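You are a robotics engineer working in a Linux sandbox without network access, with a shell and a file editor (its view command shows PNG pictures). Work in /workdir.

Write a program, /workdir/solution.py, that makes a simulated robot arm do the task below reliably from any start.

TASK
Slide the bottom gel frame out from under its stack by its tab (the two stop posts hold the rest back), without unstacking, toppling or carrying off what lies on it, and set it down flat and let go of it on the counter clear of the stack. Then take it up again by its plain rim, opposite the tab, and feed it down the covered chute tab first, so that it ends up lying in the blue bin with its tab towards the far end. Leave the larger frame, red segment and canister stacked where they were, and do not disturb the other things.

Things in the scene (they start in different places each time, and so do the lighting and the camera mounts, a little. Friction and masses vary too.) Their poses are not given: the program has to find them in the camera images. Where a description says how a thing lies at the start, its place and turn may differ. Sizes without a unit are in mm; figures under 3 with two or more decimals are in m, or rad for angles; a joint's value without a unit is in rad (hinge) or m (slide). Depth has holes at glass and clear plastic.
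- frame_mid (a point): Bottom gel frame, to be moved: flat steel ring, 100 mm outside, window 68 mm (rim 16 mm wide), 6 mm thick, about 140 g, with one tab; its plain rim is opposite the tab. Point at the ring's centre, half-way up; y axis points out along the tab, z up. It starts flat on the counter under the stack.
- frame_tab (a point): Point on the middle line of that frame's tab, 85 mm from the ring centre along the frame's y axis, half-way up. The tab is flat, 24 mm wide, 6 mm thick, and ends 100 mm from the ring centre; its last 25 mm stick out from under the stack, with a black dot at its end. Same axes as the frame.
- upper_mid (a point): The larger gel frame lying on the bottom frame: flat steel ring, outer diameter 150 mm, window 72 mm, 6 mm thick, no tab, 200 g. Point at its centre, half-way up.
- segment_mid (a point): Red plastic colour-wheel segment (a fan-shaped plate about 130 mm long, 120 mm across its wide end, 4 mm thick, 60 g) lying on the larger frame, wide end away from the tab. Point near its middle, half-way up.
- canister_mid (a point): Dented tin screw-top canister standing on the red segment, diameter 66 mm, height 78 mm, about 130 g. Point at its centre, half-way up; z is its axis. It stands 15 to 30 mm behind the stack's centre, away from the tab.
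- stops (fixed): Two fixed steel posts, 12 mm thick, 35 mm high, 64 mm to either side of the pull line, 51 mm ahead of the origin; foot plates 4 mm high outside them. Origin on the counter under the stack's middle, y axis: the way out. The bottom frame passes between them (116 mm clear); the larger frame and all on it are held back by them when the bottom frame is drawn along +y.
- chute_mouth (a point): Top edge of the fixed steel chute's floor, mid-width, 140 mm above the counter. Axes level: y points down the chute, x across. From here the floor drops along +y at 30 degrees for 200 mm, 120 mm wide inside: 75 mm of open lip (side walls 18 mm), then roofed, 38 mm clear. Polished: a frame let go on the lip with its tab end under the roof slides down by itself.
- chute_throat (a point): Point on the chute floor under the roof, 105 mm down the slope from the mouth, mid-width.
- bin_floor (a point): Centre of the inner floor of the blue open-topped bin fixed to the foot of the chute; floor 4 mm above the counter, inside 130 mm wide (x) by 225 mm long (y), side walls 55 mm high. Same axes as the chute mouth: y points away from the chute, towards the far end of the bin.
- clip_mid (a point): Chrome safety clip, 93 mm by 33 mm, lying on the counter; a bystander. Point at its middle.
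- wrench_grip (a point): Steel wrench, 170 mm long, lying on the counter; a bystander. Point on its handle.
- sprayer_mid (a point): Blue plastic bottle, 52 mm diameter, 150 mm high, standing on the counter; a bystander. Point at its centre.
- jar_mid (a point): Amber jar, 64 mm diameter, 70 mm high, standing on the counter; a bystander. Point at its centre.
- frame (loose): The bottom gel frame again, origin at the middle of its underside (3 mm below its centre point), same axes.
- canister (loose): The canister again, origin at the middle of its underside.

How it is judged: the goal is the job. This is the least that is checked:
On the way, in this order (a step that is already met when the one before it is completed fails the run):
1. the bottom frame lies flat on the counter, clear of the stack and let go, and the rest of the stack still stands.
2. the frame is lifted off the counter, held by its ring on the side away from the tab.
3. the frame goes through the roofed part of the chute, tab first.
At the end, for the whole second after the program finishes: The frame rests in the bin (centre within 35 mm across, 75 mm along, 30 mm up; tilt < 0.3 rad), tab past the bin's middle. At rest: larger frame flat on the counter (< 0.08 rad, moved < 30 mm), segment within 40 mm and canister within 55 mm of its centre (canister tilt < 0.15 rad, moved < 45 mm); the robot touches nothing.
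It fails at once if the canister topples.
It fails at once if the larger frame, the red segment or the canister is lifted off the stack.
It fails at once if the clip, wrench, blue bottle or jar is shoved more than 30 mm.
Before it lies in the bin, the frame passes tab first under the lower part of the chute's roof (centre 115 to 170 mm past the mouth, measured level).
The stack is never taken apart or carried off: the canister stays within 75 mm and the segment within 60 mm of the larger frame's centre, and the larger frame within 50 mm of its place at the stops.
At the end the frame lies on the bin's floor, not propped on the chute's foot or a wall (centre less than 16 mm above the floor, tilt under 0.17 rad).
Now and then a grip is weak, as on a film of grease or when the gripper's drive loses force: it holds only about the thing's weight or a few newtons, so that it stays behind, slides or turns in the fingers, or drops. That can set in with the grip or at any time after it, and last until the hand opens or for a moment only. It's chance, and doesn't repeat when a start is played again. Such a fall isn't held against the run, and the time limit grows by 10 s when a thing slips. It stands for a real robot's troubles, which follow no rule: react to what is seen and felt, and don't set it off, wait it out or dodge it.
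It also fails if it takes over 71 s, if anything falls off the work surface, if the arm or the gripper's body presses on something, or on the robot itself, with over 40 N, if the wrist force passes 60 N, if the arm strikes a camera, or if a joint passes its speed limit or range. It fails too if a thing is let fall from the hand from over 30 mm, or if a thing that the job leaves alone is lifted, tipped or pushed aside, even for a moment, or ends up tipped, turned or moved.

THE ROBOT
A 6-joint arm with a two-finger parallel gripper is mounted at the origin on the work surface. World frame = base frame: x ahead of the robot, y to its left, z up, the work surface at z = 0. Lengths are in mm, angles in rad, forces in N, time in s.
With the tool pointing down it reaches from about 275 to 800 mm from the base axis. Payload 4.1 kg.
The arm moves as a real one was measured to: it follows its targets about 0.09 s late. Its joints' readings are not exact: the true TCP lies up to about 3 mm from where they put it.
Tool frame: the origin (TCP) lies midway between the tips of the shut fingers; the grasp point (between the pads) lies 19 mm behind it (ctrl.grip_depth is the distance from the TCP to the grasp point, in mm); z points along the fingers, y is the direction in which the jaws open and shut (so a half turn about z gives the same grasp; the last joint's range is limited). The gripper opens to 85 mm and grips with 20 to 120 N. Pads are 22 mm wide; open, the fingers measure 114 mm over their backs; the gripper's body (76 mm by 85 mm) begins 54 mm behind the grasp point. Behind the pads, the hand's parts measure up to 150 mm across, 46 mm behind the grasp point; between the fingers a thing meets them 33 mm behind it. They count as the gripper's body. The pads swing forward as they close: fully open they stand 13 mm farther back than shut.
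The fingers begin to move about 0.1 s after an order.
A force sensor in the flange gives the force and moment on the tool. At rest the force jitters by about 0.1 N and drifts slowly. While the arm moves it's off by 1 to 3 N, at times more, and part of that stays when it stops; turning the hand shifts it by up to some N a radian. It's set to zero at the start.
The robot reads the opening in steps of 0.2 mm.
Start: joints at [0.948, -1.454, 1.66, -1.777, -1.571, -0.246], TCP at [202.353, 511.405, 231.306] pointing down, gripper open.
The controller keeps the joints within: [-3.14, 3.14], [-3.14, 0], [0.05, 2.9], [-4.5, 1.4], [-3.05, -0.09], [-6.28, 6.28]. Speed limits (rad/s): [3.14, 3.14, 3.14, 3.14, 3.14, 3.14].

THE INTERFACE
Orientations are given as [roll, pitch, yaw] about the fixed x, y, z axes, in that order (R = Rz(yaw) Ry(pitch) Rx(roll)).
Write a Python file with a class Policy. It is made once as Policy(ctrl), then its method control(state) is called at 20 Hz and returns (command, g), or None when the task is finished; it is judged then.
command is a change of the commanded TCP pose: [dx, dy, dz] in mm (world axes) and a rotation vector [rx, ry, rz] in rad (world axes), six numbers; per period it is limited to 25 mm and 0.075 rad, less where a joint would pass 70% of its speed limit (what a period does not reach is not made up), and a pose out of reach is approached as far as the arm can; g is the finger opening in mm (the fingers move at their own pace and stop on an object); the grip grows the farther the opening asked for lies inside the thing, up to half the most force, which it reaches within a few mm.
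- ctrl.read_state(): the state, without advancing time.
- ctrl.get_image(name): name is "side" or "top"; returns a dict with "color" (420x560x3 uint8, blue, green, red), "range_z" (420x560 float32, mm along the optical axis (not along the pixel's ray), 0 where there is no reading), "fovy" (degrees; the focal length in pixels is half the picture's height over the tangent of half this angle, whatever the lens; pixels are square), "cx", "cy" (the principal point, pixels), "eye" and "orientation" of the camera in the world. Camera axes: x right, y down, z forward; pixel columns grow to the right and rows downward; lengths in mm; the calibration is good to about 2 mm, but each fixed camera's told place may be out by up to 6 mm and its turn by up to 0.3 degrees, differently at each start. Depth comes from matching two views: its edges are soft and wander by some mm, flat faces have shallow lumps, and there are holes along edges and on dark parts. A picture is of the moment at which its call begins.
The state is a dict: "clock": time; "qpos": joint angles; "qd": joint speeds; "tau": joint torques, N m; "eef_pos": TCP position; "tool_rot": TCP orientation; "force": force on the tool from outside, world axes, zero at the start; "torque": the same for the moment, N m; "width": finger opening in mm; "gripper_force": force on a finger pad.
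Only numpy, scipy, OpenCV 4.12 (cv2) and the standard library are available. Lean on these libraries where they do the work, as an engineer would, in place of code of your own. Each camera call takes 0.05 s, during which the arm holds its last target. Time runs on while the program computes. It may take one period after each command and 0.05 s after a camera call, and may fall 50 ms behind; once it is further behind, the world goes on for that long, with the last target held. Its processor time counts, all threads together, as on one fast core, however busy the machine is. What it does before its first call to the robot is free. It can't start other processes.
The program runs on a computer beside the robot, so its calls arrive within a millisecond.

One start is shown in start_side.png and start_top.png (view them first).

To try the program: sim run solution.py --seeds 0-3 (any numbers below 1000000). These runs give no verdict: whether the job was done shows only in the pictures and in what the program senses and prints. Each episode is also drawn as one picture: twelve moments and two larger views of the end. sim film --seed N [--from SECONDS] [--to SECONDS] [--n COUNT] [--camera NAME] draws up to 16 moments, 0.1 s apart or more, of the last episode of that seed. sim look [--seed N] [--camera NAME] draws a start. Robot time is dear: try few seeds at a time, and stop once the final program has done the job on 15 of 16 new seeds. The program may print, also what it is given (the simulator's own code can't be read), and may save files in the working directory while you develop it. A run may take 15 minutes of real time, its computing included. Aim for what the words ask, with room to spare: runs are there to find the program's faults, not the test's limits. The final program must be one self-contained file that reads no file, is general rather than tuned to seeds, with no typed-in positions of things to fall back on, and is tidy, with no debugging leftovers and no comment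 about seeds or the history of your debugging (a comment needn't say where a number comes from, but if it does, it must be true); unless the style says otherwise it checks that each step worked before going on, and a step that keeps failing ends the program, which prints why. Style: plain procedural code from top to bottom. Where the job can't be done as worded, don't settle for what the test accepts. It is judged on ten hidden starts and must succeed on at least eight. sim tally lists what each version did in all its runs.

View /workdir/start_side.png

View /workdir/start_top.png

```bash
cd /workdir; ls -la; sim --help; sim run --help; sim film --help; sim look --help; nproc; python3 -V
```

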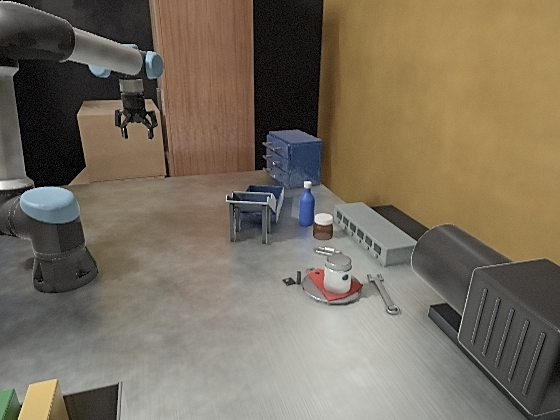

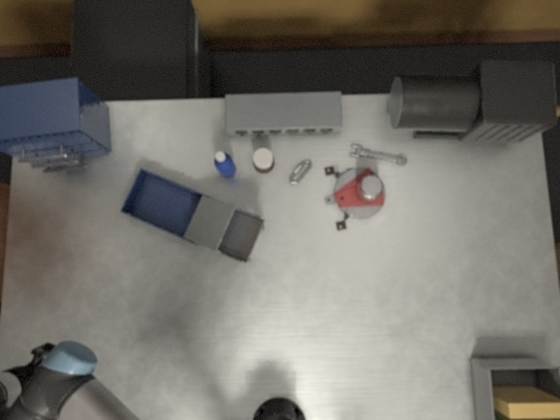

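```text
total 628
drwxr-xr-x  3 agent agent   4096 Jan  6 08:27 .
drwxr-xr-x 23 root  root    4096 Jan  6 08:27 ..
drwxr-xr-x  2 agent agent   4096 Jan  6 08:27 pics
-rw-r--r--  1 agent agent 346316 Jan  1  1970 start_side.png
-rw-r--r--  1 agent agent 279002 Jan  1  1970 start_top.png
usage: sim [-h] {run,look,film,tally} ...

positional arguments:
  {run,look,film,tally}

options:
  -h, --help            show this help message and exit
usage: sim run [-h] [--seeds SEEDS] [--film] program

positional arguments:
  program

options:
  -h, --help     show this help message and exit
  --seeds SEEDS
  --film
usage: sim film [-h] [--seed SEED] [--from START] [--to STOP] [--n N]
                [--camera CAMERA]

options:
  -h, --help       show this help message and exit
  --seed SEED
  --from START
  --to STOP
  --n N
  --camera CAMERA
usage: sim look [-h] [--seed SEED] [--camera CAMERA]

options:
  -h, --help       show this help message and exit
  --seed SEED
  --camera CAMERA
4
Python 3.13.15
```

```bash
cd /workdir; mkdir -p data; cat > cap.py <<'E'
import numpy as np, pickle, os, time
class Policy:
    def __init__(s, ctrl):
        s.c=ctrl
    def control(s, st):
        d={'st':st,'top':[s.c.get_image('top') for _ in range(6)],'side':[s.c.get_image('side') for _ in range(6)]}
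        n=len(os.listdir('/workdir/data'))
        pickle.dump(d,open('/workdir/data/%03d.pkl'%n,'wb'))
        print(n,st,[ {k:v for k,v in d[c][0].items() if k not in('color','range_z')} for c in('top','side')], [a for a in dir(s.c) if a[0]!='_'])
        return None
E
sim run cap.py --seeds 0-7; ls data pics
```

```text
seed 0: ran (1.9 s)
  peaks (forces smoothed over 0.04 s; joint_speed as a share of its limit): {'wrist_N': 0.02, 'joint_speed': 0.0}
  printed:
    3 {'clock': 0.0, 'qpos': array([ 0.94788 , -1.453512,  1.660032, -1.777296, -1.5708  , -0.246132]), 'qd': array([ 0.00088059, -0.00035522, -0.00132533, -0.00113282, -0.00050852,
           -0.00048384]), 'tau': array([ 5.21412180e-03, -2.79279137e+01, -2.26640408e+01, -2.51768860e+00,
           -3.85718607e-03,  2.06673161e-03]), 'eef_pos': array([202.35531983, 511.38988811, 231.29665076]), 'tool_rot': array([-3.14159126e+00,  2.06091810e-05,  1.19401200e+00]), 'force': array([0., 0., 0.]), 'torque': array([-7.81701398e-05, -1.09987884e-03,  6.65328149e-04]), 'gripper_force': 0.0, 'width': 85.34} [{'fovy': 52.64449084901824, 'cx': 274.579047743673, 'cy': 207.9412318681064, 'eye': array([ 417.60104143,  -22.04365448, 1233.95379794]), 'orientation': array([-2.98842143e+00, -1.82561270e-03, -1.57811299e+00])}, {'fovy': 55.59447733553172, 'cx': 283.4534392212145, 'cy': 213.81121725195882, 'eye': array([  237.76320531, -1020.49328919,   537.56121109]), 'orientation': array([-1.9589654 , -0.0086962 , -0.34057966])}] ['MotionError', 'get_image', 'grip_depth', 'read_state']
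seed 1: ran (1.9 s)
  peaks (forces smoothed over 0.04 s; joint_speed as a share of its limit): {'wrist_N': 0.02, 'joint_speed': 0.0}
  printed:
    2 {'clock': 0.0, 'qpos': array([ 0.947904, -1.453488,  1.660008, -1.777308, -1.5708  , -0.246096]), 'qd': array([-0.00026759,  0.00045417, -0.00108044, -0.0005109 ,  0.0026865 ,
            0.0009649 ]), 'tau': array([ 6.34432217e-03, -2.79347480e+01, -2.26614613e+01, -2.51691460e+00,
            1.90206347e-03,  4.83541340e-03]), 'eef_pos': array([202.35087005, 511.40563661, 231.29665703]), 'tool_rot': array([3.14159112e+00, 8.97078027e-06, 1.19400000e+00]), 'force': array([0., 0., 0.]), 'torque': array([0.01274822, 0.00849832, 0.00480367]), 'gripper_force': 0.0, 'width': 85.34} [{'fovy': 52.64449084901824, 'cx': 274.579047743673, 'cy': 207.9412318681064, 'eye': array([ 400.09501905,  -11.47110622, 1255.01319619]), 'orientation': array([-2.97971082,  0.0040055 , -1.59073148])}, {'fovy': 55.59447733553172, 'cx': 283.4534392212145, 'cy': 213.81121725195882, 'eye': array([  237.32990196, -1006.16438216,   551.97955808]), 'orientation': array([-1.9735596 ,  0.025266  , -0.35358914])}] ['MotionError', 'get_image', 'grip_depth', 'read_state']
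seed 2: ran (1.9 s)
  peaks (forces smoothed over 0.04 s; joint_speed as a share of its limit): {'wrist_N': 0.02, 'joint_speed': 0.0}
  printed:
    1 {'clock': 0.0, 'qpos': array([ 0.947928, -1.453488,  1.66002 , -1.777296, -1.570812, -0.246072]), 'qd': array([-0.00047464, -0.00058248,  0.00139325,  0.00015727,  0.00188198,
           -0.00170471]), 'tau': array([ 5.23284475e-03, -2.79393421e+01, -2.26642445e+01, -2.51779250e+00,
           -3.38427442e-03, -3.77224222e-03]), 'eef_pos': array([202.33687038, 511.40246609, 231.28965316]), 'tool_rot': array([3.14158533e+00, 3.51709395e-05, 1.19400000e+00]), 'force': array([0., 0., 0.]), 'torque': array([-0.0001957 ,  0.00185204,  0.00139661]), 'gripper_force': 0.0, 'width': 85.34} [{'fovy': 52.64449084901824, 'cx': 274.579047743673, 'cy': 207.9412318681064, 'eye': array([ 411.52441421,    5.4842007 , 1260.32259744]), 'orientation': array([-2.98461776, -0.02719064, -1.55634096])}, {'fovy': 55.59447733553172, 'cx': 283.4534392212145, 'cy': 213.81121725195882, 'eye': array([  233.60334562, -1002.23313757,   573.73620597]), 'orientation': array([-1.99291056, -0.0122142 , -0.35670763])}] ['MotionError', 'get_image', 'grip_depth', 'read_state']
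seed 3: ran (1.9 s)
  peaks (forces smoothed over 0.04 s; joint_speed as a share of its limit): {'wrist_N': 0.02, 'joint_speed': 0.0}
  printed:
    0 {'clock': 0.0, 'qpos': array([ 0.947904, -1.453488,  1.659996, -1.777296, -1.570776, -0.246096]), 'qd': array([-0.00074808,  0.00099106,  0.00051911,  0.00048778,  0.00054792,
           -0.0013148 ]), 'tau': array([ 8.70731242e-04, -2.79470606e+01, -2.26654186e+01, -2.51194536e+00,
           -9.24876012e-04, -7.65400869e-04]), 'eef_pos': array([202.34610346, 511.41024797, 231.30126113]), 'tool_rot': array([-3.14157091e+00,  3.12391349e-06,  1.19400000e+00]), 'force': array([0., 0., 0.]), 'torque': array([-0.01003597,  0.00157191,  0.00765067]), 'gripper_force': 0.0, 'width': 85.34} [{'fovy': 52.64449084901824, 'cx': 274.579047743673, 'cy': 207.9412318681064, 'eye': array([ 424.55413283,  -11.31405163, 1261.23293169]), 'orientation': array([-3.01446383,  0.00724854, -1.54754433])}, {'fovy': 55.59447733553172, 'cx': 283.4534392212145, 'cy': 213.81121725195882, 'eye': array([ 217.30964222, -996.63894216,  538.25676332]), 'orientation': array([-1.95955137, -0.01143055, -0.35355903])}] ['MotionError', 'get_image', 'grip_depth', 'read_state']
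seed 4: ran (1.9 s)
  peaks (forces smoothed over 0.04 s; joint_speed as a share of its limit): {'wrist_N': 0.02, 'joint_speed': 0.0}
  printed:
    4 {'clock': 0.0, 'qpos': array([ 0.947904, -1.453488,  1.660008, -1.777284, -1.570788, -0.246096]), 'qd': array([-1.31150652e-04,  5.54652175e-04, -1.34865876e-04, -1.18292601e-03,
            1.09581718e-04, -8.88817942e-05]), 'tau': array([ 4.32392365e-03, -2.79433859e+01, -2.26654420e+01, -2.51572569e+00,
           -8.04526367e-03, -2.87001799e-03]), 'eef_pos': array([202.34437742, 511.40222125, 231.29425717]), 'tool_rot': array([-3.14157670e+00,  2.93242485e-05,  1.19400000e+00]), 'force': array([0., 0., 0.]), 'torque': array([ 0.0017803 , -0.00332976,  0.01558163]), 'gripper_force': 0.0, 'width': 85.34} [{'fovy': 52.64449084901824, 'cx': 274.579047743673, 'cy': 207.9412318681064, 'eye': array([ 401.15108913,  -24.5740095 , 1258.40205916]), 'orientation': array([-2.97759941,  0.01382006, -1.55891753])}, {'fovy': 55.59447733553172, 'cx': 283.4534392212145, 'cy': 213.81121725195882, 'eye': array([  252.96310256, -1033.30750691,   566.52235964]), 'orientation': array([-1.97634843e+00, -7.48685093e-04, -3.02069683e-01])}] ['MotionError', 'get_image', 'grip_depth', 'read_state']
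seed 5: ran (1.9 s)
  peaks (forces smoothed over 0.04 s; joint_speed as a share of its limit): {'wrist_N': 0.02, 'joint_speed': 0.0}
  printed:
    5 {'clock': 0.0, 'qpos': array([ 0.947916, -1.453512,  1.660008, -1.77732 , -1.570788, -0.24612 ]), 'qd': array([ 0.00050148,  0.00191379, -0.00047207, -0.00192372,  0.00138764,
           -0.00050994]), 'tau': array([ 4.83944699e-03, -2.79529381e+01, -2.26706622e+01, -2.51332352e+00,
           -9.44408738e-03,  2.40842654e-03]), 'eef_pos': array([202.34302611, 511.41131196, 231.31065892]), 'tool_rot': array([-3.14159132e+00, -2.88680376e-05,  1.19403600e+00]), 'force': array([0., 0., 0.]), 'torque': array([-0.01499562, -0.00527413, -0.00127934]), 'gripper_force': 0.0, 'width': 85.34} [{'fovy': 52.64449084901824, 'cx': 274.579047743673, 'cy': 207.9412318681064, 'eye': array([4.10048307e+02, 3.71992291e-01, 1.24607492e+03]), 'orientation': array([-2.992547  , -0.01676719, -1.58689792])}, {'fovy': 55.59447733553172, 'cx': 283.4534392212145, 'cy': 213.81121725195882, 'eye': array([  220.35502822, -1009.4753779 ,   557.42463367]), 'orientation': array([-1.95481245,  0.02413707, -0.35956793])}] ['MotionError', 'get_image', 'grip_depth', 'read_state']
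seed 6: ran (1.9 s)
  peaks (forces smoothed over 0.04 s; joint_speed as a share of its limit): {'wrist_N': 0.02, 'joint_speed': 0.0}
  printed:
    7 {'clock': 0.0, 'qpos': array([ 0.94788 , -1.453512,  1.660008, -1.777308, -1.570824, -0.246084]), 'qd': array([-8.47269902e-04,  1.59299282e-03,  4.59720451e-04, -1.31402464e-03,
            3.43995484e-04,  3.49877378e-05]), 'tau': array([ 2.70327663e-03, -2.79439360e+01, -2.26645893e+01, -2.51084157e+00,
            1.60362228e-03,  2.31251711e-03]), 'eef_pos': array([202.36751657, 511.39562058, 231.30945895]), 'tool_rot': array([ 3.14156200e+00, -8.45962245e-06,  1.19396400e+00]), 'force': array([0., 0., 0.]), 'torque': array([ 0.00185476, -0.01003531,  0.00691971]), 'gripper_force': 0.0, 'width': 85.34} [{'fovy': 52.64449084901824, 'cx': 274.579047743673, 'cy': 207.9412318681064, 'eye': array([ 437.21492601,  -25.62581243, 1248.48380727]), 'orientation': array([-3.00464491, -0.00319554, -1.5581385 ])}, {'fovy': 55.59447733553172, 'cx': 283.4534392212145, 'cy': 213.81121725195882, 'eye': array([  237.91521543, -1019.9312115 ,   550.8227143 ]), 'orientation': array([-1.95249762, -0.02945362, -0.31828585])}] ['MotionError', 'get_image', 'grip_depth', 'read_state']
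seed 7: ran (1.9 s)
  peaks (forces smoothed over 0.04 s; joint_speed as a share of its limit): {'wrist_N': 0.02, 'joint_speed': 0.0}
  printed:
    6 {'clock': 0.0, 'qpos': array([ 0.947892, -1.453488,  1.659996, -1.777332, -1.570788, -0.24612 ]), 'qd': array([-0.00061178,  0.0002242 ,  0.00042513, -0.00029226,  0.00225267,
           -0.00144359]), 'tau': array([ 4.18859321e-03, -2.79380599e+01, -2.26688136e+01, -2.50587119e+00,
           -7.37777276e-03, -7.26600569e-03]), 'eef_pos': array([202.360647  , 511.41389962, 231.30486118]), 'tool_rot': array([-3.14159132e+00, -2.88680376e-05,  1.19401200e+00]), 'force': array([0., 0., 0.]), 'torque': array([ 0.01182585, -0.00412199, -0.01091886]), 'gripper_force': 0.0, 'width': 85.34} [{'fovy': 52.64449084901824, 'cx': 274.579047743673, 'cy': 207.9412318681064, 'eye': array([ 396.89130437,  -20.89818656, 1239.02944154]), 'orientation': array([-2.97543232,  0.01218605, -1.54121834])}, {'fovy': 55.59447733553172, 'cx': 283.4534392212145, 'cy': 213.81121725195882, 'eye': array([  219.32234019, -1024.75268233,   557.99689475]), 'orientation': array([-1.97786416,  0.02707646, -0.34364886])}] ['MotionError', 'get_image', 'grip_depth', 'read_state']
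8 run
data:
000.pkl
001.pkl
002.pkl
003.pkl
004.pkl
005.pkl
006.pkl
007.pkl

pics:
```

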